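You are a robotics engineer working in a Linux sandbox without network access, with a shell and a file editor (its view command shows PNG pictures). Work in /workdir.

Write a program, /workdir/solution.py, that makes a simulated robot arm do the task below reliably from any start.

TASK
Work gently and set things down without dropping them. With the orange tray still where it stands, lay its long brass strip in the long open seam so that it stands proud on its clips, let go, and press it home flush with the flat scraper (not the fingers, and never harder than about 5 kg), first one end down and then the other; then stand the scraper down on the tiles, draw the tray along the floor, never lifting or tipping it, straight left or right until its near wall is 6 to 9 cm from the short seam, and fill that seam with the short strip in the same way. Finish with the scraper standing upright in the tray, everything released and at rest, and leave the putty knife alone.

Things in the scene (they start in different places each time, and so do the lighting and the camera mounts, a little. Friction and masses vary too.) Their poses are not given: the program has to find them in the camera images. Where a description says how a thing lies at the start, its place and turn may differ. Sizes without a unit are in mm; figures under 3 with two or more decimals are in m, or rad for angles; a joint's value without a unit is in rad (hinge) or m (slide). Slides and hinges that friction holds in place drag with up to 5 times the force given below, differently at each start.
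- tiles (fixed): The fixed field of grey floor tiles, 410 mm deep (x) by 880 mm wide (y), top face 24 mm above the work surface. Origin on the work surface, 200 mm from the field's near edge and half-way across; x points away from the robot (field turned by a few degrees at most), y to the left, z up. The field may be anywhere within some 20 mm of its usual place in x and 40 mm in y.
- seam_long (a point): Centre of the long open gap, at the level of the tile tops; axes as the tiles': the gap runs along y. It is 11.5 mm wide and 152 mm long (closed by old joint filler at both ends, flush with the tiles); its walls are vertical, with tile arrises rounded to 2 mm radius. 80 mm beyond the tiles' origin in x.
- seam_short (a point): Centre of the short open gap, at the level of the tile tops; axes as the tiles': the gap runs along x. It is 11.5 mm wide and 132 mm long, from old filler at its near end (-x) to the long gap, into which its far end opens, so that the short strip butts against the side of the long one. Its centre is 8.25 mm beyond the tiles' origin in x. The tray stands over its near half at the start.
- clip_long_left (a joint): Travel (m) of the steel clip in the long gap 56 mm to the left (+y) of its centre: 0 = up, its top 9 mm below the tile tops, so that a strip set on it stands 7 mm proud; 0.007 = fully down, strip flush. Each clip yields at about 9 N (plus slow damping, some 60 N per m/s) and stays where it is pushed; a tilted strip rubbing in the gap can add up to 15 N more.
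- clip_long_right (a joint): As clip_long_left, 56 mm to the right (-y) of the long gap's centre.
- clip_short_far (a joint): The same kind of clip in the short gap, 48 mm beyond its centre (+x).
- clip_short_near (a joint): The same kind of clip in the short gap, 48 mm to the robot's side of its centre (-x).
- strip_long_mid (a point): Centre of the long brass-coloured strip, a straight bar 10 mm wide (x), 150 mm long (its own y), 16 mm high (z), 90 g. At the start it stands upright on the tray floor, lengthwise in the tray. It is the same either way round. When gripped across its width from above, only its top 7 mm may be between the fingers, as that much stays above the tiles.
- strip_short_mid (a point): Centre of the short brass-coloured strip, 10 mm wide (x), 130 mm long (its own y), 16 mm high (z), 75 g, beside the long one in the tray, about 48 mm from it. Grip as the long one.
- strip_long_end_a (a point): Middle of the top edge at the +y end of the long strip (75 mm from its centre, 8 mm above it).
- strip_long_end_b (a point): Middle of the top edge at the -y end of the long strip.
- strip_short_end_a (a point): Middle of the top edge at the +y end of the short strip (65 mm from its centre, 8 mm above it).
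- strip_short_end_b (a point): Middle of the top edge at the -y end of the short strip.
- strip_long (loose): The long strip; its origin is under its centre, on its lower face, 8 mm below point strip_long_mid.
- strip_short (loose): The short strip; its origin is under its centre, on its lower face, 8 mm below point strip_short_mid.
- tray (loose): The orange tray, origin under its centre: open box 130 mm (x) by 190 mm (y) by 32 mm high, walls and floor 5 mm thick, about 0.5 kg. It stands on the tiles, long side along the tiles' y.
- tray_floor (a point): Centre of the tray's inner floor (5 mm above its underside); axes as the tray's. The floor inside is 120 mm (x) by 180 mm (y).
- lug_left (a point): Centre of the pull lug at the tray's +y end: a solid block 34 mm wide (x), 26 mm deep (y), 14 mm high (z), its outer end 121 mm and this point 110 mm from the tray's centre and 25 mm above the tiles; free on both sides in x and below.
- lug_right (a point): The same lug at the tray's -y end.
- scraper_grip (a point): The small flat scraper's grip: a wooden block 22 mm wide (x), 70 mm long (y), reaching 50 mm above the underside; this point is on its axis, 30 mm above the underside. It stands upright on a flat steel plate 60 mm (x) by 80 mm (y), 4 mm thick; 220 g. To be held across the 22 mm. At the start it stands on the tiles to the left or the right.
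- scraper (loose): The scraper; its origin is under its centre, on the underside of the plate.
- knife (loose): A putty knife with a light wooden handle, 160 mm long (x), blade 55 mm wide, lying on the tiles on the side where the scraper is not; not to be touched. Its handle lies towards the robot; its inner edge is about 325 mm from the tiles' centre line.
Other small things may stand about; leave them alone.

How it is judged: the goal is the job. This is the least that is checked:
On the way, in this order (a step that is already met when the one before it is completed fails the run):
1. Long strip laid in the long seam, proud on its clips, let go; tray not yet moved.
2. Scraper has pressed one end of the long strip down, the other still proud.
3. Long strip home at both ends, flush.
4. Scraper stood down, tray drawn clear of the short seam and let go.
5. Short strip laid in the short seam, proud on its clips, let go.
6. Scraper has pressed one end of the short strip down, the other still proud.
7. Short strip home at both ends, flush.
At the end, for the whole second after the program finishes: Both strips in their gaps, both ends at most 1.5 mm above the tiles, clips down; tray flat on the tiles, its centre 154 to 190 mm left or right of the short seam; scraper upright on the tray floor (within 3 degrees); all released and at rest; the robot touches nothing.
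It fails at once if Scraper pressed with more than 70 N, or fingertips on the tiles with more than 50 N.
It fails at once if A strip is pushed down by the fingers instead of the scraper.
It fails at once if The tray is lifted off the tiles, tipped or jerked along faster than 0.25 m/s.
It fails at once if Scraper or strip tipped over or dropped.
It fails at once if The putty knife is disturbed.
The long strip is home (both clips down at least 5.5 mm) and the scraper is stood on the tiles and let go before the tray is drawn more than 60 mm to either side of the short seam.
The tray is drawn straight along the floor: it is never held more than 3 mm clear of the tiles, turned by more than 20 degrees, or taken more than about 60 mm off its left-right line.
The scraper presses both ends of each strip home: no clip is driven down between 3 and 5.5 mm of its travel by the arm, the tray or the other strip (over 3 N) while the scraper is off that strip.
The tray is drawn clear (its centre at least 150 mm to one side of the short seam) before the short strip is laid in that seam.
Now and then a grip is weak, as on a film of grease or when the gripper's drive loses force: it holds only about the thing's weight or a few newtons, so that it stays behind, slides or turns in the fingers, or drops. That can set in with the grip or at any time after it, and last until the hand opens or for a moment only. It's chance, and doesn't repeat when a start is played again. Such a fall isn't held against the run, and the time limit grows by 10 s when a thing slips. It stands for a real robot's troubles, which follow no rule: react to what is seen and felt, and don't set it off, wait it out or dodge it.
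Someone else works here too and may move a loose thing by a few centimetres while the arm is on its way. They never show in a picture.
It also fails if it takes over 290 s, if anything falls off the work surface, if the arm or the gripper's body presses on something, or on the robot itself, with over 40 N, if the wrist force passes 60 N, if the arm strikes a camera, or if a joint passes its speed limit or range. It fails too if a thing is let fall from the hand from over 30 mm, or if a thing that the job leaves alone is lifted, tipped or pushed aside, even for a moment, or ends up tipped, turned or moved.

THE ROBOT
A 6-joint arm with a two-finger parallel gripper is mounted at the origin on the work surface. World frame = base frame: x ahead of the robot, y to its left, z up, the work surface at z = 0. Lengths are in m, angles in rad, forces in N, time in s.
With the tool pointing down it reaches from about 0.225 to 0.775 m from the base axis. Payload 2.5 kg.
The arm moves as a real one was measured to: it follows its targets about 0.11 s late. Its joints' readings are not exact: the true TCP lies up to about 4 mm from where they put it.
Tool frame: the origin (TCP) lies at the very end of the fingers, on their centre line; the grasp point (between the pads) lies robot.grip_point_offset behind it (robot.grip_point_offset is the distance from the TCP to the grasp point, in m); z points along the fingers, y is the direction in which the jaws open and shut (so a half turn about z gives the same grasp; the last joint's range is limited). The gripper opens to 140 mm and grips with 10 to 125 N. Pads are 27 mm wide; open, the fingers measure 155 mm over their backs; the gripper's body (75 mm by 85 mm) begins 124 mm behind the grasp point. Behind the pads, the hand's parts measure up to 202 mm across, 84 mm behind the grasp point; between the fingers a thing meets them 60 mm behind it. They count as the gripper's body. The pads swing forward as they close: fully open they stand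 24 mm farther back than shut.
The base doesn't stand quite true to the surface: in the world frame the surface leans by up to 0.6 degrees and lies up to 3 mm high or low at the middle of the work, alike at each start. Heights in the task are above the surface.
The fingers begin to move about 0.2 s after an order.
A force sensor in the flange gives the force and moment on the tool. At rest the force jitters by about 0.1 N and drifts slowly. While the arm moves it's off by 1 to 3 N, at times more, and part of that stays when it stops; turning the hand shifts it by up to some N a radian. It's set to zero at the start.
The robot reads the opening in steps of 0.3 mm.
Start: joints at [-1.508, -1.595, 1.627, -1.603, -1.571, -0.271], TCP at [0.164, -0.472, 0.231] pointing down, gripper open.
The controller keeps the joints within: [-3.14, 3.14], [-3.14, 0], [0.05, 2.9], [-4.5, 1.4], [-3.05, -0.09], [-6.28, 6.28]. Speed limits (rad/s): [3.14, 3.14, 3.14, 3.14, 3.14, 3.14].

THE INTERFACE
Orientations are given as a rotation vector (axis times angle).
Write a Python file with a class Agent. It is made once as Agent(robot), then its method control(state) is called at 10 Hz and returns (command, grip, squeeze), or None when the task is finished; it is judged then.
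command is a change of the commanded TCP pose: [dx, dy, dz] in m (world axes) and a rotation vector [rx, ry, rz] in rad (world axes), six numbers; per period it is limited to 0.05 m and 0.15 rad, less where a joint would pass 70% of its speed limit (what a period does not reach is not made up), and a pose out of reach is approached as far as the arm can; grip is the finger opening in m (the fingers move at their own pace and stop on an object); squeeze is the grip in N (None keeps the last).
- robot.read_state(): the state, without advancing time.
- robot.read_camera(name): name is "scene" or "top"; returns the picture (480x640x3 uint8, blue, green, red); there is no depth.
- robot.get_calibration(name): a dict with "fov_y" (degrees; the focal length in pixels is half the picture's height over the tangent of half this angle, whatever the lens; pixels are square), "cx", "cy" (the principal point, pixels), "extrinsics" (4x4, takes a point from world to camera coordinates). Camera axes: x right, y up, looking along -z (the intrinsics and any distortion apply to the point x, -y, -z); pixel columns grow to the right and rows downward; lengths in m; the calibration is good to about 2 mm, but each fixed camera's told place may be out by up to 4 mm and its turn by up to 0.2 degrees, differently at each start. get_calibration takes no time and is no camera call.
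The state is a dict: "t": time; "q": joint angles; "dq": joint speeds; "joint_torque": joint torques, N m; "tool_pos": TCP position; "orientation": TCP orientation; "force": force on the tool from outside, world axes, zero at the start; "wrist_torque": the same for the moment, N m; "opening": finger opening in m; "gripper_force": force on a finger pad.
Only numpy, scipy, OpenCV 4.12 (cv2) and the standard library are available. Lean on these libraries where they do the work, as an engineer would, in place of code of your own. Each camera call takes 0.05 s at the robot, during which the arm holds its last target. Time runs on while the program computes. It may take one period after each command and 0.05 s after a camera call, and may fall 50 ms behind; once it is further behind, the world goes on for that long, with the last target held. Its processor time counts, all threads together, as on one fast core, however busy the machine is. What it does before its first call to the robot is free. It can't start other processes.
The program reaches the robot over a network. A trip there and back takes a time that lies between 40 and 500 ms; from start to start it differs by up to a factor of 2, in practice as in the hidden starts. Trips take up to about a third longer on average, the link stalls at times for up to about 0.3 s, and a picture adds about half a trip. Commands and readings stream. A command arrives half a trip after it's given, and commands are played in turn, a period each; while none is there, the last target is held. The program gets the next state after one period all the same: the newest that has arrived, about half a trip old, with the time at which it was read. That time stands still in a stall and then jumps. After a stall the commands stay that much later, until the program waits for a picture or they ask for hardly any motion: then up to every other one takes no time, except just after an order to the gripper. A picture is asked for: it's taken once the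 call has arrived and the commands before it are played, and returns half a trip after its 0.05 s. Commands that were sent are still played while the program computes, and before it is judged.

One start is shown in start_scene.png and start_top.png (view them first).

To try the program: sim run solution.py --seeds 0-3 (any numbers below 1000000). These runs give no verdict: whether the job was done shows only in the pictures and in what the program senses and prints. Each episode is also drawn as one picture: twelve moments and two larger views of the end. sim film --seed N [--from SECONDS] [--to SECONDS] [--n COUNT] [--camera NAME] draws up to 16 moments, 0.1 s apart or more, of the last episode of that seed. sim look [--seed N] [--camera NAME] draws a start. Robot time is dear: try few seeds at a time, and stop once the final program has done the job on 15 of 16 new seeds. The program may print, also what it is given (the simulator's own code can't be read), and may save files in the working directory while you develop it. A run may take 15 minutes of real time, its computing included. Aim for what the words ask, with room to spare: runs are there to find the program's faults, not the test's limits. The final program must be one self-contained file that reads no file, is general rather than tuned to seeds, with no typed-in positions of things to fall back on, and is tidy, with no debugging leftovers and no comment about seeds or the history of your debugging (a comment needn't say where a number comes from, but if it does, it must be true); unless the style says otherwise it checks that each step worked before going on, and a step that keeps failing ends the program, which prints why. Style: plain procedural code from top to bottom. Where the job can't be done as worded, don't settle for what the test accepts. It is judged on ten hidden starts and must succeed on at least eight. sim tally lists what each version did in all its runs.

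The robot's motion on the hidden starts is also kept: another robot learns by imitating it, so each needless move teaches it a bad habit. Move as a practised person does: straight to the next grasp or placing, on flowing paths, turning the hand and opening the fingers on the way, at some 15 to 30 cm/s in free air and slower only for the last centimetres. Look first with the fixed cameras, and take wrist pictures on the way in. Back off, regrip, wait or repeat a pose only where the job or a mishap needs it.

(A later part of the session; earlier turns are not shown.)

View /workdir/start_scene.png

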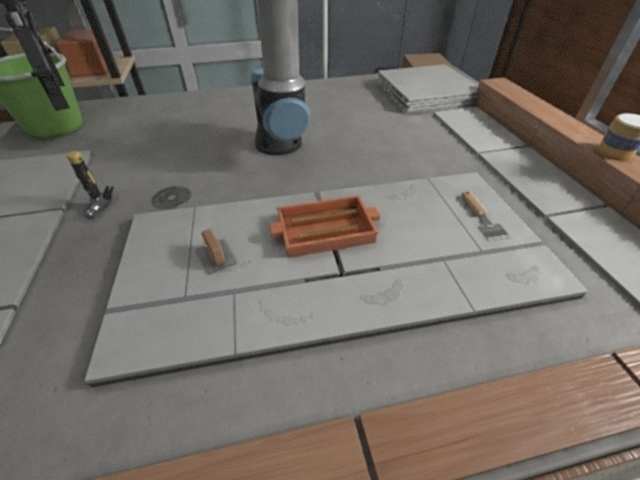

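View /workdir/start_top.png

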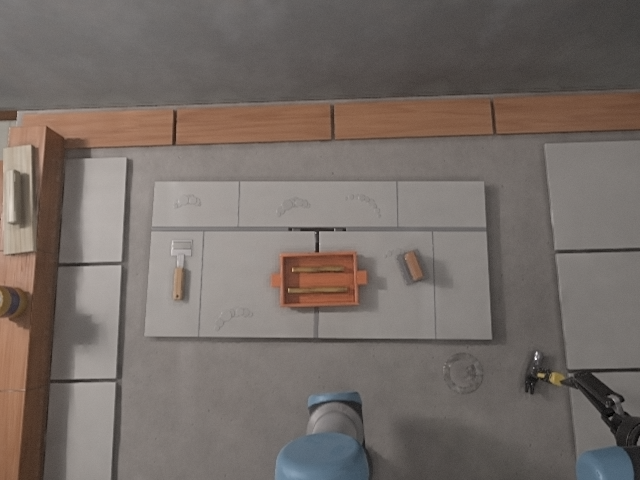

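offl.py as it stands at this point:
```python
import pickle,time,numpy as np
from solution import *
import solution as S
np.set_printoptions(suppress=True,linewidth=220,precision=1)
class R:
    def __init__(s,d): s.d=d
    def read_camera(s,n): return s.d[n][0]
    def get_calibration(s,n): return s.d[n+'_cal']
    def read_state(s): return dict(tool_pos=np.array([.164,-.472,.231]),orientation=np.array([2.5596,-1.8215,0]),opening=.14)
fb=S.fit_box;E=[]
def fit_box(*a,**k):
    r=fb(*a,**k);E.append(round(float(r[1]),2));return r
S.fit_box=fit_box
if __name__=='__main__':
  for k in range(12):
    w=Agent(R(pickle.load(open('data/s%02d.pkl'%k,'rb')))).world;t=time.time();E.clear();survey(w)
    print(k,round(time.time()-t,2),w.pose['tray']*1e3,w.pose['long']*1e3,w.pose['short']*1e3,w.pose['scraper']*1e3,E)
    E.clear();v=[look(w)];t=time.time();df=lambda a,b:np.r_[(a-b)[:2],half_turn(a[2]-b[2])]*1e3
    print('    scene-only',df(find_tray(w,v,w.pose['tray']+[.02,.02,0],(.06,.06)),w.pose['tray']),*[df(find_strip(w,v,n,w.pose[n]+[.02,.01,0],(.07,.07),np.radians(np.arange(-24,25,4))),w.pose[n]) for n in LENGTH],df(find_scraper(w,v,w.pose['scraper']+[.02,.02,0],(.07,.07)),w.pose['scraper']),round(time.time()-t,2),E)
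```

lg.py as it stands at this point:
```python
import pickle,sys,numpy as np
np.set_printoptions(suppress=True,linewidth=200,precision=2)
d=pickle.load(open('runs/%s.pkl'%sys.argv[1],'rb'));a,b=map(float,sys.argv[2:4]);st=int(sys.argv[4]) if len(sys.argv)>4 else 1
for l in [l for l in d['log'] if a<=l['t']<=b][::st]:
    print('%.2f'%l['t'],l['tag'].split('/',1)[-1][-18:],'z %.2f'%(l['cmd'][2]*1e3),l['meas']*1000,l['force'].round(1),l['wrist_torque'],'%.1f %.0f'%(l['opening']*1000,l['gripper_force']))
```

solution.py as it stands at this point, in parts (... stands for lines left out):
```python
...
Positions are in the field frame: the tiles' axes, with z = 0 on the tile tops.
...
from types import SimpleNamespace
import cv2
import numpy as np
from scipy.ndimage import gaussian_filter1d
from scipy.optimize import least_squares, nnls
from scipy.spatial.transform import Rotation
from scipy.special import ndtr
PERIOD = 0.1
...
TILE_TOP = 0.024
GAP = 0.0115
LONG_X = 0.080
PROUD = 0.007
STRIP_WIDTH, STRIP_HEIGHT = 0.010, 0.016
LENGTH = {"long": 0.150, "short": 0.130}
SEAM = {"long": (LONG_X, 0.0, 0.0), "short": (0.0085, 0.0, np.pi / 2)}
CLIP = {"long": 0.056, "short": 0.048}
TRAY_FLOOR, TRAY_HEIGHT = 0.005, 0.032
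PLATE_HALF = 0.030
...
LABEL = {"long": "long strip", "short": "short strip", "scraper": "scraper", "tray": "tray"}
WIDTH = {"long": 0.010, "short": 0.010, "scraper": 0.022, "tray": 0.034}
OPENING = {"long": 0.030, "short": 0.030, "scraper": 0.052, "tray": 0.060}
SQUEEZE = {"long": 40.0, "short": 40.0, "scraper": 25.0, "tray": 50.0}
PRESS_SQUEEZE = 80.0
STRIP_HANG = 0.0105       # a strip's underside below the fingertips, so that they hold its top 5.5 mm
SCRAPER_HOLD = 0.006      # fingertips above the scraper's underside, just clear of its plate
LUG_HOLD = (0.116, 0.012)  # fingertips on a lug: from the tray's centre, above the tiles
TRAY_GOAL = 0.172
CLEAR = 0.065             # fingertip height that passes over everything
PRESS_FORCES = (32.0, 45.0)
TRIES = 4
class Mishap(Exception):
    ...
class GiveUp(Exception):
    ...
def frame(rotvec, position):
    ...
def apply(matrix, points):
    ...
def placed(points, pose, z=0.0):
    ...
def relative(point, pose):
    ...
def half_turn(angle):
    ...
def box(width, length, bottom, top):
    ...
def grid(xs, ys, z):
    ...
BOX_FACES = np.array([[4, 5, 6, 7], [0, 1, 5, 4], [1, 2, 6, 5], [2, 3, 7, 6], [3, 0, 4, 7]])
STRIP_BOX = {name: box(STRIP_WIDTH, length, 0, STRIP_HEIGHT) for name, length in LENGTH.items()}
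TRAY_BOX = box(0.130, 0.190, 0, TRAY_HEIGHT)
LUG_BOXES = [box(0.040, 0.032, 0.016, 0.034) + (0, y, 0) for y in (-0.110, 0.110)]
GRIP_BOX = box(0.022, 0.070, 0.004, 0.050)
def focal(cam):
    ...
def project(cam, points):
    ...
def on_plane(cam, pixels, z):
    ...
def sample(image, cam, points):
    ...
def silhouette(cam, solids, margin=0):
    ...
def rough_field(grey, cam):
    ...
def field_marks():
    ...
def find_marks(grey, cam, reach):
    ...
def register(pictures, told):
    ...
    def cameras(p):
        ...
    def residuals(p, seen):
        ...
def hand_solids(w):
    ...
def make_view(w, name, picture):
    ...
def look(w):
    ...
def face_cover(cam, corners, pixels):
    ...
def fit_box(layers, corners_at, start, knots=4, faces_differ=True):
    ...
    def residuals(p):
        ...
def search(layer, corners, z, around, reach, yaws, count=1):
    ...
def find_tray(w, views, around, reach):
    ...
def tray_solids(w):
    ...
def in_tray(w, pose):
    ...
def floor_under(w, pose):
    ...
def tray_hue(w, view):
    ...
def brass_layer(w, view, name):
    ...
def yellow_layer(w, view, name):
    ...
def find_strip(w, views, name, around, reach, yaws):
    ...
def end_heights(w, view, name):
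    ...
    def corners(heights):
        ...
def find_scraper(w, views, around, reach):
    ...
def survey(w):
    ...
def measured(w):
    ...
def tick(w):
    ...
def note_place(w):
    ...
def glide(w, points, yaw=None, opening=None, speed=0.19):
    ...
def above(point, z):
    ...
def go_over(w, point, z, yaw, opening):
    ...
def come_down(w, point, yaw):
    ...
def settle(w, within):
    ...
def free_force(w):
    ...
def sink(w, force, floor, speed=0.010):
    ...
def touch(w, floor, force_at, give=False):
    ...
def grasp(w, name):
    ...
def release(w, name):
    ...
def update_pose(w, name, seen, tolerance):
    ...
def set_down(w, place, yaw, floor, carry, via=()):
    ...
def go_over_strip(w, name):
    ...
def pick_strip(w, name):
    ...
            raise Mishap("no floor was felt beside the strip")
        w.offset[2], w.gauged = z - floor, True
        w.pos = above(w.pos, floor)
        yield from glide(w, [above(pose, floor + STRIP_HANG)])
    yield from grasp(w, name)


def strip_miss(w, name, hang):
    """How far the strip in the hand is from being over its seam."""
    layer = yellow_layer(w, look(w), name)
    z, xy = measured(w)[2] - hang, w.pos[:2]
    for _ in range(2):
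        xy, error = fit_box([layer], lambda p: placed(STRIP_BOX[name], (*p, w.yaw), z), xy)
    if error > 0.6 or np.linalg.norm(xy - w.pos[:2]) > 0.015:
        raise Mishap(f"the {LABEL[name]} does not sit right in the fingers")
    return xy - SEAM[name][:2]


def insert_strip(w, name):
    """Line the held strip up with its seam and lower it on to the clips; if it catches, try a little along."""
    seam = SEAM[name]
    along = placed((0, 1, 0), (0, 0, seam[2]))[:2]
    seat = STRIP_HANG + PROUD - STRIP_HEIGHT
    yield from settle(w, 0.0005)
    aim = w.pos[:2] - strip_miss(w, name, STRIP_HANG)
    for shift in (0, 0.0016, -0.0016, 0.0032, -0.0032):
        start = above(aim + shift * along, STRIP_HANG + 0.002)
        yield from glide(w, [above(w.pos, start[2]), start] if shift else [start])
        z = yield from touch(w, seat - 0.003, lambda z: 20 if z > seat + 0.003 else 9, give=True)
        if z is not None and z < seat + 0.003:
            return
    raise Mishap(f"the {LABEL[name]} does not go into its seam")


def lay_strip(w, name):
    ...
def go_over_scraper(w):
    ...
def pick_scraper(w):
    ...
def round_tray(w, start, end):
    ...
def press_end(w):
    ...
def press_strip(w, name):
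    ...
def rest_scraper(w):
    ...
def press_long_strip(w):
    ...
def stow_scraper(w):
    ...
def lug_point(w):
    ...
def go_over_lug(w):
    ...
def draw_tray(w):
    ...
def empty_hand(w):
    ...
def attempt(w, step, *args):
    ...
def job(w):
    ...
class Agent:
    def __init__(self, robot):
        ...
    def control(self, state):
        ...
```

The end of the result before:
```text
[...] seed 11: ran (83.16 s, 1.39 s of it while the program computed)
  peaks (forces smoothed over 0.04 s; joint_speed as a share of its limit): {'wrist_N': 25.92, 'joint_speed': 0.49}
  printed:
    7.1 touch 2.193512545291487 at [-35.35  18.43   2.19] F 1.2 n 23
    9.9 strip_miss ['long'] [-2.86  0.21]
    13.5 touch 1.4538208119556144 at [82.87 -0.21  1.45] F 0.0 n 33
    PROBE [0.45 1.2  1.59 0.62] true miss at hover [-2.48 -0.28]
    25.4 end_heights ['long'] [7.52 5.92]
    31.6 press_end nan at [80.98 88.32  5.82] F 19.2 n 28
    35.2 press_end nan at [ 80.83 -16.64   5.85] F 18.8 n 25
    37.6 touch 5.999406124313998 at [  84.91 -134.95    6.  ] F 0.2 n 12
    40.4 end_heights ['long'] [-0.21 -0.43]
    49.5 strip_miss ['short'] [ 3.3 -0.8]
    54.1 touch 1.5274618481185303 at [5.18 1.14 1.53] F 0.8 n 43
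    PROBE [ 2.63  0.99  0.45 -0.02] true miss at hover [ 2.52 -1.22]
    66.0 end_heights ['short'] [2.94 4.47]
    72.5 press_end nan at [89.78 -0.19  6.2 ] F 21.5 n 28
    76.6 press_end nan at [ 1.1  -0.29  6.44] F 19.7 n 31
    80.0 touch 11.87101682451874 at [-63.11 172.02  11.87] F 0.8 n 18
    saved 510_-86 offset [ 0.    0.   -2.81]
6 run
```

```bash
cd /workdir; cat > t3.py <<'E'
from offl import *
np.set_printoptions(precision=2)
# file, picture number, true miss, clip contact height
T=[('old2/524_-65',0,-1.26,-.37,1.42),('old2/535_-4',0,.66,.93,.74),('old2/556_-64',0,.81,-3.32,1.39),('old2/586_31',0,.59,-1.03,.87),
('runs/513_-59',0,.8,np.nan,1.0),('runs/513_-59',1,.8,-1.43,1.82),('runs/579_33',0,-.73,-1.31,1.39),('runs/567_26',0,2.46,np.nan,1.0),('runs/567_26',1,2.46,-.32,1.89),('runs/585_-21',0,1.32,-.78,.76),('runs/510_-86',0,-2.48,-.28,1.45),('runs/551_28',0,-.3,np.nan,1.2),('runs/551_28',1,-.3,np.nan,1.7)]
def cases():
    for f,i,tx,ty,zc in T:
        d=pickle.load(open(f+'.pkl','rb'));p=[p for p in d['pics'] if 'strip_miss' in p['tag']][i]
        w=SimpleNamespace(**p['w']);w.view=make_view(w,'scene',p['pic']);yield f,w,p['pic'],tx/1e3,ty/1e3,(zc-1.5)/1e3
if __name__=='__main__':
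  rows=[]
  for f,w,pic,tx,ty,dz in cases():
    z=measured(w)[2]-.0105-dz;cam=w.cams['scene']
    g=grid(np.arange(.05,.105,.0003)+tx,np.arange(-.09,.09,.0003),z);im=sample(pic,cam,g);fl=im.astype(float);c=((fl[...,2]+fl[...,1])/2-fl[...,0])
    plot=np.full((len(g),300,3),255,np.uint8)
    for arr,col in((fl[:,70:200].mean((1,2)),(0,0,0)),(c[:,70:200].mean(1)*5+20,(0,0,255)),(fl[:,400:530].mean((1,2)),(120,120,120)),(c[:,400:530].mean(1)*5+20,(0,160,255))):
        cv2.polylines(plot,[np.c_[arr*1.2,np.arange(len(arr))].astype(np.int32)],False,col)
    for x,h in((.085,0),(.085,.016),(.075,.016)):
        r=int((on_plane(cam,project(cam,[x+tx,0,z+h]),z)[0]-tx-.05)/.0003);plot[r]=(255,0,0);im[r,::6]=(255,0,0)
    cv2.putText(im,f,(5,15),0,.5,(255,255,255));rows.append(np.hstack([im,plot]))
  rows.append(rows[0]*0);cv2.imwrite('pics/a.png',np.vstack([np.hstack(rows[i:i+2]) for i in range(0,14,2)]))
E
python3 t3.py
```

View /workdir/pics/a.png

```bash
cd /workdir; python3 lg.py 551_28 7.9 9.6; echo; python3 lg.py 513_-59 63.3 65.2; echo; python3 lg.py 513_-59 42.5 55 3; echo; python3 lg.py 567_26 11.7 12.6
```

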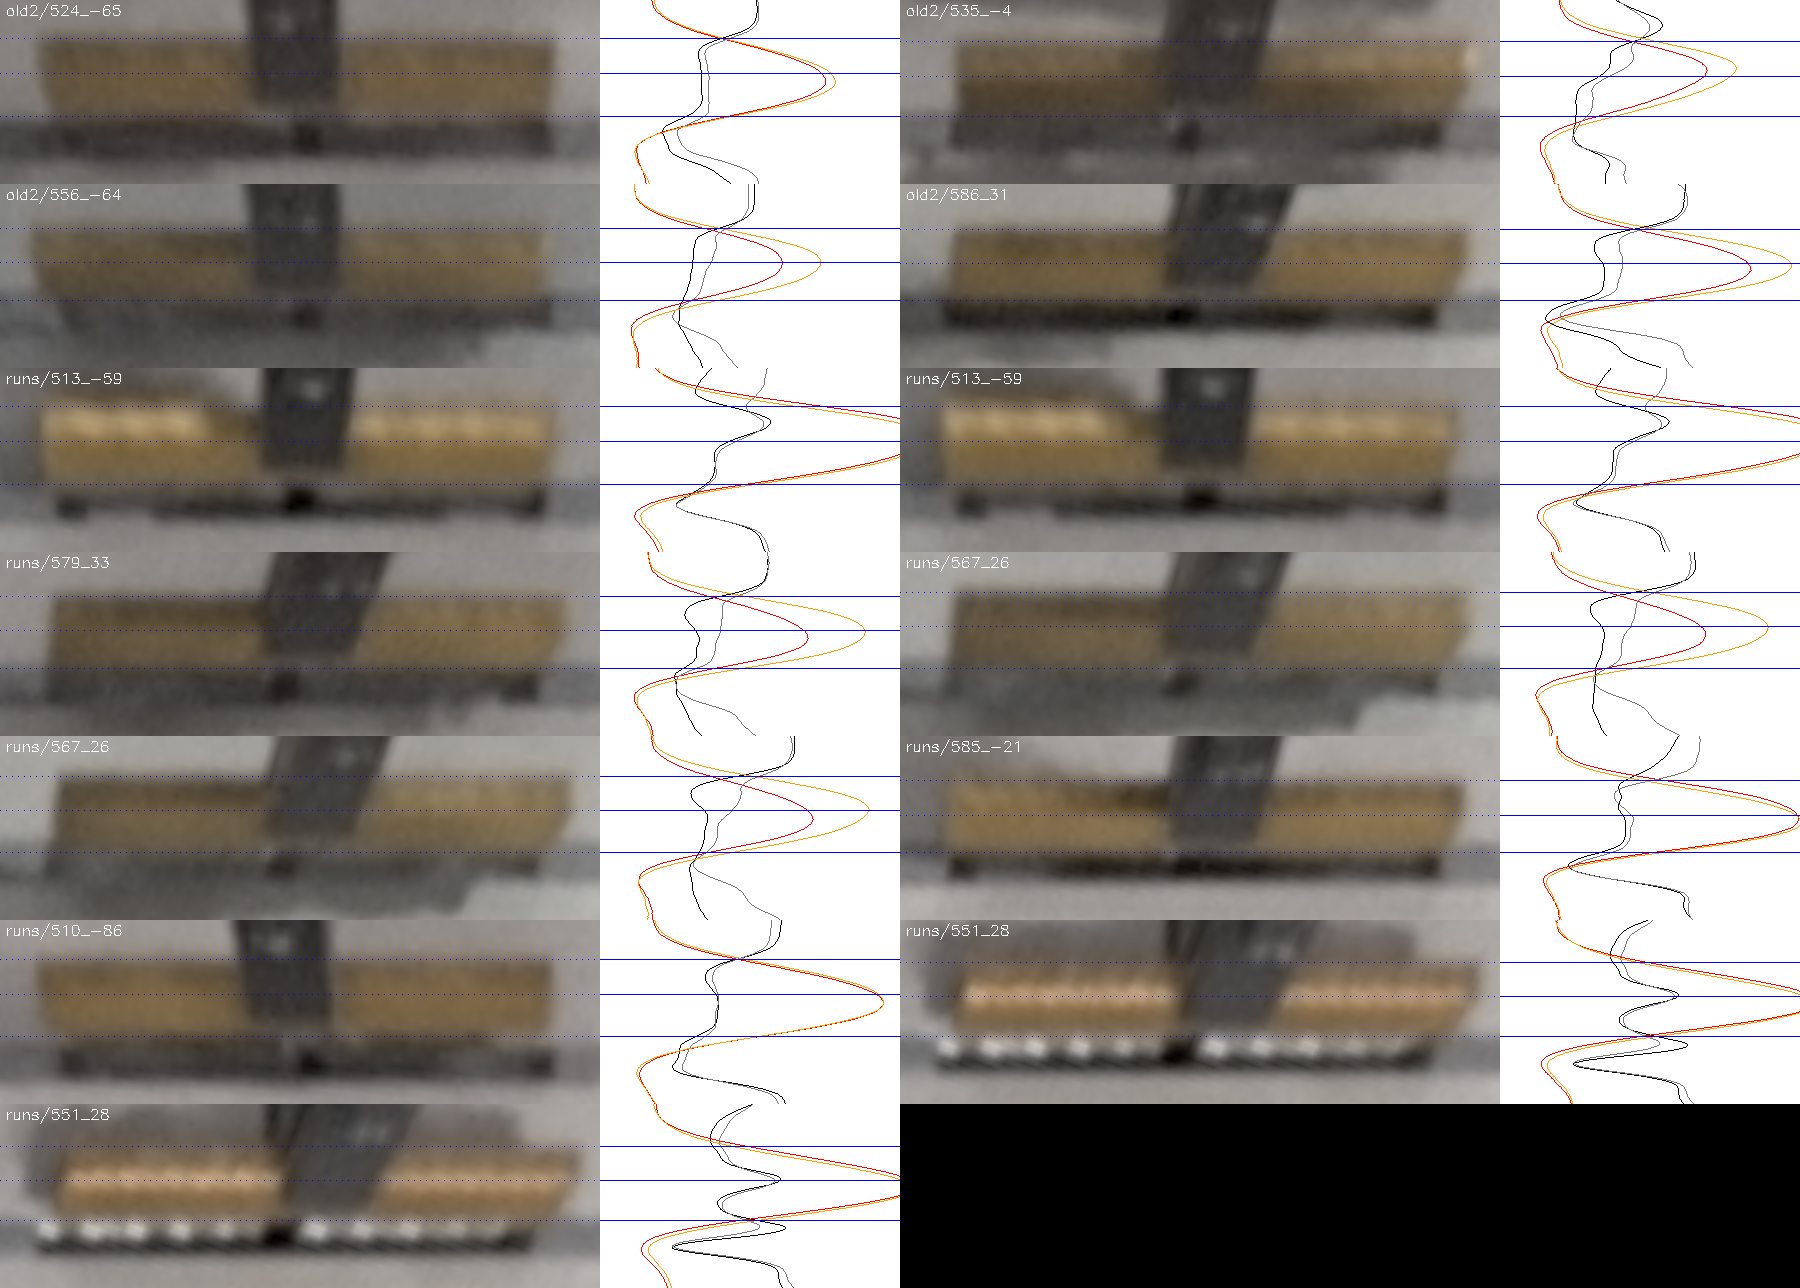

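```text
7.96 p/pick_strip/grasp z 15.50 [-34.1   -9.03  15.32] [-0.3 -0.7 -0.3] [-0.03  0.02  0.  ] 29.8 0
8.05 p/pick_strip/grasp z 15.50 [-34.13  -9.02  15.5 ] [-0.3 -0.3 -0.1] [-0.03  0.02  0.  ] 22.0 0
8.16 p/pick_strip/grasp z 15.50 [-33.97  -9.03  15.71] [ 0.3 -0.   2.2] [-0.01 -0.07 -0.  ] 7.1 41
8.26 lay_strip/glide z 18.71 [-33.97  -9.03  15.71] [ 0.  -0.4  2.5] [ 0.03 -0.06  0.01] 7.1 41
8.36 lay_strip/glide z 27.24 [-33.99  -9.03  15.68] [ 0.4 -0.6  2. ] [ 0.01 -0.06 -0.01] 6.8 42
8.46 lay_strip/glide z 38.11 [-34.21  -8.99  15.56] [-0.2 -0.2 -0.6] [-0.03 -0.03 -0.01] 9.8 3
8.56 lay_strip/glide z 47.56 [-34.29  -8.97  17.33] [-0.5 -0.2 -1.1] [-0.03 -0.04 -0.02] 9.8 2
8.65 lay_strip/glide z 52.29 [-34.34  -8.96  22.57] [-1.  -0.1 -1. ] [-0.03  0.03 -0.02] 8.8 0
8.76 nd/release/release z 52.29 [-33.86  -8.9   32.66] [-0.7  0.  -0.6] [-0.03  0.11 -0.01] 0.0 0
8.85 nd/release/release z 52.29 [-30.69  -8.73  41.8 ] [-1.4 -0.7  0.5] [-0.06  0.17 -0.  ] 0.0 0
8.96 nd/release/release z 52.29 [-21.47  -8.11  49.6 ] [-0.7  0.4 -0.1] [ 0.01 -0.11 -0.03] 0.0 0
9.06 nd/release/release z 52.29 [-16.69  -7.71  51.99] [ 0.1 -0.3 -0.3] [-0.02 -0.04 -0.  ] 0.0 0
9.16 nd/release/release z 52.29 [-16.06  -7.58  52.22] [-0.4 -0.7  0. ] [-0.03  0.01 -0.  ] 9.8 0
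9.26 trip/go_over/glide z 55.50 [-15.98  -7.56  52.27] [-0.6 -0.5  0.2] [-0.03  0.02 -0.01] 29.8 0
9.36 trip/go_over/glide z 61.88 [-15.97  -7.56  52.29] [-0.6 -0.7 -0.2] [-0.03  0.02 -0.  ] 29.8 0
9.46 trip/go_over/glide z 65.00 [-16.    -7.55  52.33] [-0.5 -0.6 -0.9] [-0.03  0.02 -0.01] 29.8 0
9.56 trip/go_over/glide z 65.00 [-16.07  -7.56  54.1 ] [-0.1  0.1 -0.2] [-0.02  0.01 -0.01] 29.8 0

63.36 ip/come_down/glide z 27.88 [ -41.68 -164.75   63.62] [ 1.1 -0.5  0.7] [-0.03 -0.06 -0.03] 29.8 0
63.46 ip/come_down/glide z 18.82 [ -41.59 -164.81   58.19] [ 1.5 -0.5  1.1] [-0.   -0.06 -0.02] 29.8 0
63.56 ip/come_down/glide z 15.50 [ -41.58 -164.83   48.27] [ 1.7 -0.6  1. ] [-0.02 -0.05 -0.02] 29.8 0
63.66 p/pick_strip/grasp z 15.50 [ -41.65 -164.77   36.24] [ 0.8 -0.9 -0.7] [-0.05 -0.05 -0.04] 29.8 0
63.75 p/pick_strip/grasp z 15.50 [ -41.78 -164.68   26.09] [ 1.  -1.  -0.9] [-0.05 -0.01 -0.03] 29.8 0
63.85 p/pick_strip/grasp z 15.50 [ -41.91 -164.59   18.76] [ 0.3  0.6 -0.2] [-0.02 -0.02 -0.01] 29.8 0
63.95 p/pick_strip/grasp z 15.50 [ -41.9  -164.59   15.94] [1.5 0.4 0.1] [-0.01 -0.08 -0.03] 29.8 0
64.06 p/pick_strip/grasp z 15.50 [ -41.81 -164.66   15.52] [1.  0.3 0.3] [ 0.01 -0.07 -0.01] 24.1 0
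64.15 p/pick_strip/grasp z 15.50 [ -41.6  -164.76   15.71] [1.4 0.4 3.5] [ 0.2 -0.1  0. ] 6.8 42
64.26 lay_strip/glide z 19.15 [ -41.6  -164.75   15.7 ] [0.9 0.7 3. ] [ 0.15 -0.06 -0.01] 6.8 41
64.36 lay_strip/glide z 28.65 [ -41.6  -164.75   15.68] [0.9 0.3 2.8] [ 0.11 -0.12 -0.02] 6.8 41
64.46 lay_strip/glide z 40.26 [ -41.75 -164.68   15.52] [1.  0.4 0.6] [ 0.02 -0.09 -0.01] 9.8 4
64.55 lay_strip/glide z 49.41 [ -41.87 -164.61   16.54] [ 1.   0.3 -0. ] [ 0.01 -0.07  0.01] 9.8 3
64.64 lay_strip/glide z 52.50 [ -41.95 -164.57   20.81] [ 1.4 -0.1  0. ] [ 0.   -0.1  -0.03] 9.8 2
64.75 nd/release/release z 52.50 [ -41.78 -164.49   30.76] [0.2 0.2 0. ] [-0.01 -0.01 -0.01] 0.0 0
64.86 nd/release/release z 52.50 [ -41.26 -163.39   42.15] [ 1.  -0.8 -0.1] [-0.07 -0.06 -0.04] 0.0 0
64.96 nd/release/release z 52.50 [ -40.1  -160.03   49.42] [1.2 0.1 0.1] [-0.02 -0.07 -0.02] 0.0 0
65.06 nd/release/release z 52.50 [ -39.22 -156.91   52.1 ] [ 1.  -0.2  0.9] [ 0.03 -0.09 -0.03] 0.0 0
65.15 nd/release/release z 52.50 [ -39.14 -156.27   52.47] [ 1.6 -0.5  0.5] [-0.03 -0.1  -0.05] 2.4 0

42.66 er/come_down/glide z 81.97 [ -36.62 -282.42   95.  ] [ 2.6 -2.3 -0.1] [-0.16 -0.15  0.04] 51.9 0
42.96 er/come_down/glide z 33.47 [ -36.45 -282.57   87.92] [ 2.6 -1.7  0.9] [-0.13 -0.15  0.04] 51.9 0
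43.27 er/come_down/glide z 6.00 [ -36.49 -282.56   43.59] [ 3.2 -2.3 -0.1] [-0.16 -0.18  0.04] 51.9 0
43.56 pick_scraper/grasp z 6.00 [ -36.77 -282.28    9.13] [ 3.1 -1.4 -0.3] [-0.12 -0.16  0.05] 51.9 0
43.87 pick_scraper/grasp z 6.00 [ -36.59 -282.52    6.05] [-1.2  6.  15.8] [ 1.99  0.72 -0.03] 21.7 14
44.17 /press_strip/glide z 22.62 [ -36.54 -282.51    6.15] [ 2.8 -3.2  1.4] [-0.17 -0.19  0.  ] 21.4 25
44.45 /press_strip/glide z 24.00 [ -35.63 -281.25   17.02] [ 2.  -2.6 -2.8] [-0.22 -0.1   0.02] 21.4 24
44.77 /press_strip/glide z 24.00 [  -7.78 -254.54   23.79] [ 3.7 -4.5 -2. ] [-0.26 -0.11  0.02] 21.4 24
45.05 /press_strip/glide z 24.00 [  35.65 -210.04   23.81] [ 2.  -2.7 -2.9] [-0.24 -0.19  0.04] 21.4 24
45.37 /press_strip/glide z 23.23 [  69.63 -142.89   23.75] [ 4.9 -2.7 -0.7] [-0.13 -0.27  0.05] 21.4 24
45.65 g/press_end/settle z 16.00 [ 78.25 -97.8   23.59] [ 3.  -2.4 -2. ] [-0.07 -0.17  0.03] 21.4 24
45.97 p/g/press_end/sink z 15.00 [ 79.76 -87.9   16.1 ] [ 2.4 -2.4 -1.6] [-0.18 -0.16  0.03] 20.0 82
46.25 p/g/press_end/sink z 13.37 [ 79.88 -87.94  15.57] [ 2.6 -2.7 -1.1] [-0.19 -0.15  0.02] 20.0 82
46.57 p/g/press_end/sink z 11.17 [ 79.85 -87.92  13.37] [ 3.1 -2.8 -0.9] [-0.18 -0.13  0.03] 20.0 82
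46.87 p/g/press_end/sink z 9.87 [ 80.21 -88.15  12.07] [ 0.4 -3.   7.8] [0.06 0.61 0.09] 20.0 83
47.16 p/g/press_end/sink z 8.83 [ 80.29 -88.26  11.03] [ 0.9 -3.1  8.4] [-0.1   0.56  0.1 ] 20.0 83
47.47 p/g/press_end/sink z 7.41 [ 80.3  -88.21   9.61] [ 3.3 -2.6  3.2] [-0.27 -0.22  0.06] 21.4 27
47.76 p/g/press_end/sink z 5.94 [ 80.21 -88.19   8.14] [ 3.2 -2.9  3.4] [-0.33 -0.21  0.06] 21.4 26
48.06 p/g/press_end/sink z 4.78 [ 80.37 -88.29   6.98] [ 1.7 -2.5  8.8] [-0.13  0.35  0.1 ] 21.7 26
48.37 p/g/press_end/sink z 3.57 [ 80.37 -88.42   5.77] [ 1.2 -3.9  8.7] [-0.39  0.39  0.1 ] 21.7 26
48.67 p/g/press_end/sink z 2.41 [ 80.39 -88.53   4.61] [ 0.8 -4.5  9. ] [-0.63  0.42  0.08] 21.7 26
48.96 p/g/press_end/sink z 1.38 [ 80.43 -88.55   3.58] [ 1.3 -5.  10.7] [-0.56  0.3   0.06] 21.7 27
49.25 p/g/press_end/sink z 1.16 [ 81.06 -88.62   3.36] [ 0.1 -3.6 20.3] [0.16 0.64 0.07] 21.7 26
49.57 /press_strip/glide z 19.25 [ 81.4  -88.64   3.3 ] [ 0.1 -3.3 23.5] [0.38 0.63 0.06] 21.7 26
49.87 /press_strip/glide z 20.00 [ 79.89 -85.77  14.63] [ 2.2 -3.  -1.9] [-0.27 -0.14  0.02] 21.4 27
50.17 /press_strip/glide z 20.00 [ 79.99 -48.6   19.78] [ 2.  -2.8 -1.1] [-0.27 -0.18  0.04] 21.4 27
50.45 g/press_end/settle z 16.00 [79.94  0.58 19.83] [ 3.2 -2.1 -2.9] [-0.04 -0.18  0.06] 21.4 27
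50.76 p/g/press_end/sink z 15.00 [80.39 15.56 16.96] [ 1.3 -4.4  9.2] [-0.56  0.52  0.1 ] 19.7 84
51.07 p/g/press_end/sink z 14.33 [80.43 15.59 16.43] [ 0.  -4.2  9.2] [-0.44  0.78  0.12] 19.7 84
51.36 p/g/press_end/sink z 13.22 [80.38 15.71 15.32] [ 0.6 -4.   9.6] [-0.25  0.76  0.12] 19.7 84
51.67 p/g/press_end/sink z 12.01 [80.35 15.83 14.11] [ 0.4 -2.6 10.2] [0.03 0.82 0.13] 19.7 84
51.97 p/g/press_end/sink z 10.88 [80.33 15.94 12.98] [-0.1 -1.7 10.4] [0.3  0.91 0.13] 19.7 84
52.27 p/g/press_end/sink z 9.88 [80.39 16.01 11.98] [-0.3 -1.5 11.1] [0.45 0.88 0.11] 19.7 84
52.56 p/g/press_end/sink z 9.01 [80.53 16.07 11.12] [-0.3 -1.6 14.1] [0.63 0.94 0.07] 19.7 85
52.86 per/set_down/glide z 13.54 [80.91 16.02 10.79] [-1.7 -0.3 22.8] [0.88 1.76 0.05] 19.7 85
53.16 per/set_down/glide z 20.00 [80.61 16.04 11.4 ] [ 3.5 -2.4  0.3] [-0.07 -0.32  0.04] 19.7 83
53.45 per/set_down/glide z 20.00 [80.46 27.09 19.52] [ 1.9 -4.4 -1.3] [-0.38 -0.16  0.02] 19.7 83
53.77 per/set_down/glide z 18.04 [82.73 80.75 19.81] [ 3.3 -2.8 -1.5] [-0.25 -0.21  0.05] 19.7 83
54.00 own/g/touch/settle z 10.00 [ 84.32 120.46  19.77] [ 3.3 -2.  -1.7] [-0.03 -0.19  0.03] 19.7 83
54.37 own/g/touch/settle z 10.00 [ 84.78 135.01  12.61] [ 2.5 -2.1 -0.5] [-0.19 -0.18  0.05] 19.7 83
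54.65 wn/release/release z 10.81 [ 85.26 135.01  10.78] [-0.8 -2.  13.1] [-0.06  1.46  0.05] 19.7 84
54.84 wn/release/release z 10.81 [ 85.21 135.01  10.86] [-0.5 -2.1 10.9] [-0.06  1.33  0.06] 19.7 84

11.76 strip/g/touch/sink z 9.17 [79.06  0.73 10.72] [-0.5  1.2 -1. ] [-0.02  0.03  0.02] 6.8 41
11.88 strip/g/touch/sink z 8.62 [79.08  0.73 10.17] [-0.5  1.2 -0.7] [-0.02  0.03  0.01] 6.8 41
11.97 strip/g/touch/sink z 8.05 [79.06  0.73  9.6 ] [-0.4  0.9 -1.2] [-0.02  0.02  0.02] 6.8 41
12.07 insert_strip/glide z 10.64 [79.06  0.72  9.23] [-2.1  0.7  1.4] [0.01 0.48 0.06] 6.8 41
12.17 insert_strip/glide z 12.44 [78.95  0.72  8.87] [-5.3  0.5  4.4] [-0.02  1.47  0.07] 7.1 42
12.27 insert_strip/glide z 12.50 [78.63  0.73  8.3 ] [-4.2  0.4  0.5] [-0.1   1.31  0.14] 6.8 41
12.37 rip/g/touch/settle z 12.50 [78.9   0.78  9.68] [-0.6  0.8 -0. ] [-0.03  0.    0.02] 6.8 41
12.47 strip/g/touch/sink z 11.50 [79.1   1.15 11.73] [-0.2  0.8 -0.4] [-0.03  0.02  0.02] 6.8 41
12.57 strip/g/touch/sink z 10.77 [79.12  1.91 12.32] [-0.5  1.1 -1.1] [0.   0.03 0.01] 6.8 41
```

```bash
cd /workdir; cat > t4.py <<'E'
from t3 import *
import solution as S
def cover(cam, corners, pixels, blur):
    quads = project(cam, corners)[BOX_FACES]
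    edge = np.roll(quads, -1, 1) - quads
    visible = edge[:, 0, 0] * edge[:, 1, 1] < edge[:, 0, 1] * edge[:, 1, 0]
    normal = edge[..., ::-1] * (1, -1) / (np.linalg.norm(edge, axis=2, keepdims=True) + 1e-9)
    inside = ndtr(((pixels @ normal.reshape(-1, 2).T).reshape(-1, 5, 4) - (quads * normal).sum(2)) / blur)
    return visible * np.maximum(inside[..., :2] + inside[..., 2:] - 1, 0).prod(2)
def fit(w,name,z,power,blur,faces,shrink,knots):
    v=w.view;cam,col,ign=yellow_layer(w,v,name);Y=(.3*v.red+.59*v.green+.11*v.blue)**power
    B=box(.01-shrink,LENGTH[name]-shrink,shrink/2,.016-shrink/2);xy=w.pos[:2]
    for it in range(2):
        C=lambda p:placed(B,(*p,w.yaw),z)
        near=silhouette(cam,[C(xy)],6);x,y,W,H=cv2.boundingRect(near.astype(np.uint8));roi=np.s_[y:y+H,x:x+W]
        px=np.mgrid[y:y+H,x:x+W][::-1].reshape(2,-1).T;use=(near&~ign)[roi];val=col[roi][use];val=val-val.mean()
        a,b=project(cam,C(xy)[[4,7]]);al=np.clip((px-a)@(b-a)/np.sum((b-a)**2),0,1);bl=np.maximum(1-abs(al[:,None]*(knots-1)-np.arange(knots)),0)
        def res(s):
            c=cover(cam,C(xy+s*.002),px,.6)
            c=np.c_[c[:,:1]*bl,c[:,1:].sum(1,keepdims=True)*bl] if faces else c.sum(1,keepdims=True)*bl
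            A=cv2.GaussianBlur(c.reshape(H,W,-1)*Y[roi][...,None],(0,0),blur).reshape(H,W,-1)[use];A=A-A.mean(0)
            return (A@nnls(A,val)[0]-val)/val.std()
        f=least_squares(res,np.zeros(2),ftol=1e-4,max_nfev=12);xy=xy+f.x*.002
    return xy-SEAM[name][:2],f.fun.std()
TS=[('runs/513_-59',2,-.05,.22,1.69),('runs/579_33',1,-2.88,-.53,1.26),('runs/567_26',2,2.74,-1.18,1.94),('runs/585_-21',1,3.5,1.57,2.06),('runs/510_-86',1,2.52,-1.22,1.53)]
CL=list(cases());T[:]=TS;CS=list(cases())
for opt in [(0,2,0,0,1),(0,2,0,0,4),(1,2,0,0,1),(1,2,0,0,2),(1,2,0,0,4),(1,2,1,0,2),(1,2,0,.001,2),(.5,2,0,0,2),(1,1.8,0,0,2),(1,2.2,0,0,2)]:
    print(opt)
    for name,Cs in(('long',CL),('short',CS)):
        r=[fit(w,name,measured(w)[2]-.0105-dz,*opt) for f,w,pic,tx,ty,dz in Cs];e=np.array([a[0]-c[3:5] for a,c in zip(r,Cs)])*1e3
        print('  ',name,'x',e[:,0].round(1),'%.2f+-%.2f'%(e[:,0].mean(),e[:,0].std()),' y %.2f+-%.2f'%(np.nanmean(e[:,1]),np.nanstd(e[:,1])),'res %.3f'%np.mean([a[1] for a in r]))
E
python3 t4.py; python3 lg.py 567_26 40.2 47 3; echo; python3 lg.py 579_33 26.8 30.5 2;  echo; python3 lg.py 579_33 65.5 70.8 3
```

```text
(0, 2, 0, 0, 1)
   long x [ 0.3 -1.5 -0.4  0.3 -1.4 -1.6  0.1 -0.3 -0.2  0.1  0.4 -0.2 -0.1] -0.34+-0.66  y 1.07+-0.91 res 0.166
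   short x [-2.7  2.4  0.5 18.3  3.5] 4.40+-7.28  y 0.36+-0.51 res 0.152
(0, 2, 0, 0, 4)
   long x [ 0.3 -1.4 -0.4  0.3 -1.4 -1.6  0.1 -0.4 -0.3  0.1  0.4 -0.2 -0.1] -0.35+-0.65  y 0.43+-0.38 res 0.122
   short x [-2.7  0.8 -1.4  1.   1.1] -0.24+-1.55  y 0.38+-0.52 res 0.103
(1, 2, 0, 0, 1)
   long x [ 0.4 -0.1  0.1  0.6 -0.4 -0.5  0.3  0.   0.2  0.1  0.5 -0.2 -0.1] 0.06+-0.33  y 0.36+-0.53 res 0.111
   short x [-0.5  1.8 -0.3  2.   0.9] 0.80+-1.04  y 0.06+-0.45 res 0.109
(1, 2, 0, 0, 2)
   long x [ 0.4 -0.1  0.1  0.6 -0.4 -0.6  0.3  0.   0.2  0.1  0.5 -0.2 -0.1] 0.06+-0.33  y 0.35+-0.37 res 0.107
   short x [-0.7  0.8 -1.2  0.7  0.5] 0.03+-0.81  y 0.07+-0.45 res 0.095
(1, 2, 0, 0, 4)
   long x [ 0.4 -0.1  0.1  0.6 -0.4 -0.6  0.3  0.   0.2  0.1  0.5 -0.2 -0.1] 0.06+-0.34  y 0.33+-0.37 res 0.105
   short x [-0.7  0.8 -1.2  0.6  0.5] -0.00+-0.80  y 0.07+-0.45 res 0.094
(1, 2, 1, 0, 2)
   long x [-0.  -0.3  0.2  0.9 -1.2 -1.3  0.1 -0.6  0.  -0.   0.1 -1.9 -1.8] -0.46+-0.82  y 0.35+-0.38 res 0.091
   short x [-1.4  0.4 -0.2 -0.3  0.4] -0.23+-0.63  y 0.03+-0.35 res 0.089
(1, 2, 0, 0.001, 2)
   long x [ 0.3 -0.3 -0.   0.4 -0.5 -0.6  0.2 -0.1  0.   0.   0.4  0.   0.2] -0.01+-0.31  y 0.46+-0.40 res 0.089
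   short x [ 0.2  1.5 -0.5  1.4  1.2] 0.77+-0.78  y 0.16+-0.43 res 0.084
(0.5, 2, 0, 0, 2)
   long x [ 0.3 -0.8 -0.1  0.5 -1.  -1.1  0.2 -0.1 -0.   0.1  0.4 -0.2 -0.1] -0.15+-0.49  y 0.37+-0.43 res 0.112
   short x [-1.8  0.9 -1.3  1.   0.8] -0.08+-1.21  y 0.22+-0.46 res 0.098
(1, 1.8, 0, 0, 2)
   long x [ 0.4 -0.1  0.1  0.6 -0.4 -0.5  0.3  0.   0.2  0.1  0.5 -0.2 -0.1] 0.06+-0.33  y 0.34+-0.37 res 0.108
   short x [-1.   0.8 -1.3  0.3  0.1] -0.22+-0.80  y 0.07+-0.44 res 0.086
(1, 2.2, 0, 0, 2)
   long x [ 0.4 -0.2  0.1  0.6 -0.4 -0.6  0.3  0.   0.2  0.1  0.5 -0.2 -0.1] 0.06+-0.34  y 0.35+-0.38 res 0.112
   short x [-0.4  1.  -1.   1.1  0.9] 0.31+-0.84  y 0.06+-0.46 res 0.115
40.23 pick_scraper/grasp z 6.00 [-123.99 -383.86    6.5 ] [-0.5  0.8 -0.1] [-0.01  0.02  0.02] 51.9 0
40.53 pick_scraper/grasp z 6.00 [-123.85 -384.06    6.13] [-0.1  1.   1.2] [-0.05  0.01  0.03] 21.4 25
40.84 /press_strip/glide z 23.04 [-123.85 -384.06    6.13] [-0.5  1.   1.5] [-0.04  0.01  0.03] 21.4 25
41.13 /press_strip/glide z 24.00 [-123.33 -383.12   16.94] [-1.6  1.4 -2.6] [-0.06  0.06  0.03] 21.4 25
41.43 /press_strip/glide z 24.00 [-105.2  -365.24   23.79] [-1.7  2.6 -2.7] [-0.08  0.09  0.05] 21.4 25
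41.73 /press_strip/glide z 24.00 [ -62.93 -323.26   23.8 ] [-2.1  3.6 -1.7] [-0.05  0.06  0.07] 21.4 25
42.03 /press_strip/glide z 24.00 [  -8.71 -269.28   23.82] [-1.3  6.2 -2.8] [-0.01  0.01  0.07] 21.4 25
42.33 /press_strip/glide z 24.00 [  41.44 -219.11   23.8 ] [-1.5  5.1 -1.4] [ 0.03 -0.02  0.09] 21.4 25
42.63 /press_strip/glide z 24.00 [  72.96 -171.52   23.68] [ 0.7  6.5 -2.1] [-0.07 -0.05  0.1 ] 21.4 25
42.93 /press_strip/glide z 16.00 [  79.74 -114.18   23.75] [-0.3  6.8 -3.7] [0.05 0.02 0.1 ] 21.4 25
43.23 g/press_end/settle z 16.00 [ 79.87 -88.42  18.74] [ 0.1  7.5 -3.3] [ 0.03 -0.05  0.1 ] 20.0 85
43.52 p/g/press_end/sink z 13.22 [ 79.82 -87.94  15.76] [-0.2  6.8 -2.2] [-0.02  0.03  0.1 ] 20.0 82
43.83 p/g/press_end/sink z 11.20 [ 79.83 -87.94  13.74] [-0.1  7.  -2.1] [-0.02  0.03  0.09] 20.0 82
44.13 p/g/press_end/sink z 10.14 [ 80.45 -88.23  12.68] [-0.8  6.3  9. ] [-0.03  0.24  0.12] 20.0 84
44.43 p/g/press_end/sink z 8.91 [ 80.63 -88.33  11.45] [-0.5  6.2  9.4] [-0.11  0.21  0.12] 20.0 84
44.73 p/g/press_end/sink z 7.69 [ 80.67 -88.45  10.23] [-0.1  5.7 10.2] [-0.32  0.19  0.13] 20.0 84
45.03 p/g/press_end/sink z 6.63 [ 80.71 -88.56   9.17] [-0.9  4.6 10.5] [-0.5   0.16  0.11] 20.0 84
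45.33 p/g/press_end/sink z 5.59 [ 80.73 -88.65   8.13] [-0.8  3.8 10.3] [-0.67  0.15  0.1 ] 20.0 84
45.64 p/g/press_end/sink z 4.50 [ 80.75 -88.72   7.03] [-0.9  3.8 10.2] [-0.73  0.1   0.1 ] 20.0 84
45.92 p/g/press_end/sink z 3.50 [ 80.77 -88.76   6.04] [-0.5  3.2 10.5] [-0.88  0.08  0.1 ] 20.0 84
46.23 p/g/press_end/sink z 2.62 [ 80.88 -88.75   5.16] [-0.6  4.  12. ] [-0.74  0.16  0.1 ] 20.0 86
46.53 p/g/press_end/sink z 1.73 [ 80.95 -88.74   4.27] [-0.1  4.  12.2] [-0.7   0.07  0.1 ] 20.0 88
46.84 p/g/press_end/sink z 0.89 [ 80.99 -88.72   3.43] [-0.6  4.5 14.3] [-0.62  0.24  0.12] 20.0 91

26.89 pick_scraper/grasp z 6.00 [ -85.59 -265.6    10.27] [ 0.3 -1.2  0.7] [-0.06  0.02 -0.01] 51.9 0
27.09 pick_scraper/grasp z 6.00 [ -85.46 -265.69    6.04] [ 0.1 -1.1  0.4] [-0.05  0.01 -0.01] 51.9 0
27.29 pick_scraper/grasp z 6.00 [ -85.29 -265.79    6.13] [ 0.2 -1.2  1.6] [ 0.02  0.01 -0.01] 21.4 25
27.49 /press_strip/glide z 16.45 [ -85.29 -265.79    6.14] [ 0.6 -0.9  1.9] [-0.01  0.01  0.  ] 21.4 25
27.69 /press_strip/glide z 24.00 [ -85.68 -265.52    9.75] [ 0.4 -1.4 -2.9] [-0.04  0.03 -0.01] 21.4 25
27.86 /press_strip/glide z 24.00 [ -84.01 -264.72   20.09] [-0.6 -1.6 -1.8] [-0.16  0.02 -0.  ] 21.4 25
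28.09 /press_strip/glide z 24.00 [ -71.97 -256.74   23.77] [-1.4 -1.  -1.2] [-0.08  0.06 -0.  ] 21.4 25
28.29 /press_strip/glide z 24.00 [ -52.1  -243.6    23.85] [ 1.   0.5 -1.9] [-0.07  0.06 -0.01] 21.4 25
28.48 /press_strip/glide z 24.00 [ -27.16 -227.09   23.86] [-1.3 -1.5 -1.3] [-0.06  0.06 -0.  ] 21.4 25
28.68 /press_strip/glide z 24.00 [   1.83 -207.88   23.86] [-1.9 -1.8 -4.5] [-0.06  0.04 -0.01] 21.4 25
28.89 /press_strip/glide z 24.00 [  31.29 -188.29   23.82] [-1.4 -2.3 -1.9] [-0.07  0.03 -0.01] 21.4 25
29.09 /press_strip/glide z 24.00 [  55.12 -172.39   23.78] [-0.6 -2.  -0.8] [-0.06 -0.01  0.01] 21.4 25
29.29 /press_strip/glide z 24.00 [  71.61 -155.94   23.77] [-1.3 -3.5 -2. ] [-0.21  0.01  0.02] 21.4 25
29.49 /press_strip/glide z 23.27 [  78.91 -127.48   23.7 ] [-0.8 -2.1 -0.9] [-0.08  0.02  0.  ] 21.4 25
29.68 /press_strip/glide z 16.00 [  79.77 -100.41   23.64] [-2.6 -2.  -2.5] [0.04 0.06 0.02] 21.4 25
29.89 g/press_end/settle z 16.00 [ 79.84 -88.45  18.87] [-1.8 -2.9 -3.3] [-0.03  0.05  0.02] 21.4 25
30.09 p/g/press_end/sink z 14.00 [ 79.78 -87.94  15.78] [-1.3 -2.5 -1.5] [-0.09  0.06  0.01] 20.0 82
30.29 p/g/press_end/sink z 12.31 [ 79.92 -88.    14.87] [-3.3 -3.2  4.6] [0.02 0.48 0.05] 20.0 83
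30.49 p/g/press_end/sink z 11.33 [ 80.37 -88.13  13.89] [-4.  -3.1 10.4] [0.06 0.87 0.07] 20.0 84

65.56 pick_scraper/grasp z 6.00 [ 84.75 134.97  10.13] [-0.6 -3.4 -0.2] [-0.11  0.06  0.02] 51.9 0
65.86 pick_scraper/grasp z 6.00 [ 84.98 134.99   5.99] [-1.6 -3.1  0.1] [-0.09  0.07  0.02] 27.5 0
66.16 press_strip/glide z 16.60 [ 85.03 135.02   6.06] [-1.8 -3.1  0.7] [-0.08  0.13  0.01] 21.4 25
66.46 press_strip/glide z 24.00 [ 84.81 134.58  16.62] [-1.4 -2.9 -2.4] [-0.06  0.04  0.02] 21.4 25
66.76 press_strip/glide z 24.00 [ 85.13 123.87  23.72] [-1.6 -2.5 -2.4] [-0.04  0.05  0.01] 21.4 25
67.06 press_strip/glide z 24.00 [85.81 98.09 23.74] [-2.2 -2.2 -2.2] [-0.06  0.07  0.03] 21.4 25
67.36 press_strip/glide z 24.00 [86.75 64.1  23.78] [-2.8 -1.4 -0.4] [-0.07  0.1   0.03] 21.4 25
67.66 press_strip/glide z 24.00 [87.55 31.05 23.74] [-3.6 -0.5 -1.7] [-0.09  0.11  0.03] 21.4 25
67.96 press_strip/glide z 18.84 [88.14  7.76 23.74] [-3.7 -1.8 -1.9] [-0.09  0.11  0.05] 21.4 25
68.25 g/press_end/settle z 16.00 [88.34  0.17 18.89] [-3.2 -1.4 -2.5] [-0.08  0.1   0.04] 21.4 25
68.56 p/g/press_end/sink z 13.00 [88.34  0.02 15.51] [-3.8 -1.5 -1.9] [-0.05  0.1   0.04] 20.0 82
68.86 p/g/press_end/sink z 10.57 [88.63 -0.02 13.22] [-5.  -1.5  6.9] [-0.03  0.82  0.06] 20.0 83
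69.16 p/g/press_end/sink z 8.57 [88.9  -0.03 11.22] [-3.9 -1.4  7.7] [-0.01  0.62  0.04] 20.0 83
69.46 p/g/press_end/sink z 6.76 [89.12 -0.02  9.41] [-2.7 -1.   8.9] [0.05 0.18 0.04] 20.0 83
69.75 p/g/press_end/sink z 5.15 [89.32 -0.01  7.8 ] [-1.3 -1.3  8.4] [ 0.07 -0.25  0.03] 20.0 83
70.06 p/g/press_end/sink z 3.74 [89.52  0.05  6.39] [-1.8 -0.2 11.6] [ 0.28 -0.12  0.  ] 20.0 84
70.36 p/g/press_end/sink z 2.57 [89.57 -0.03  5.22] [-2.8 -0.9 13.6] [0.11 0.18 0.02] 20.0 87
70.66 p/g/press_end/sink z 1.64 [89.63 -0.08  4.28] [-4.7 -0.7 19. ] [0.15 1.03 0.02] 20.0 92
```

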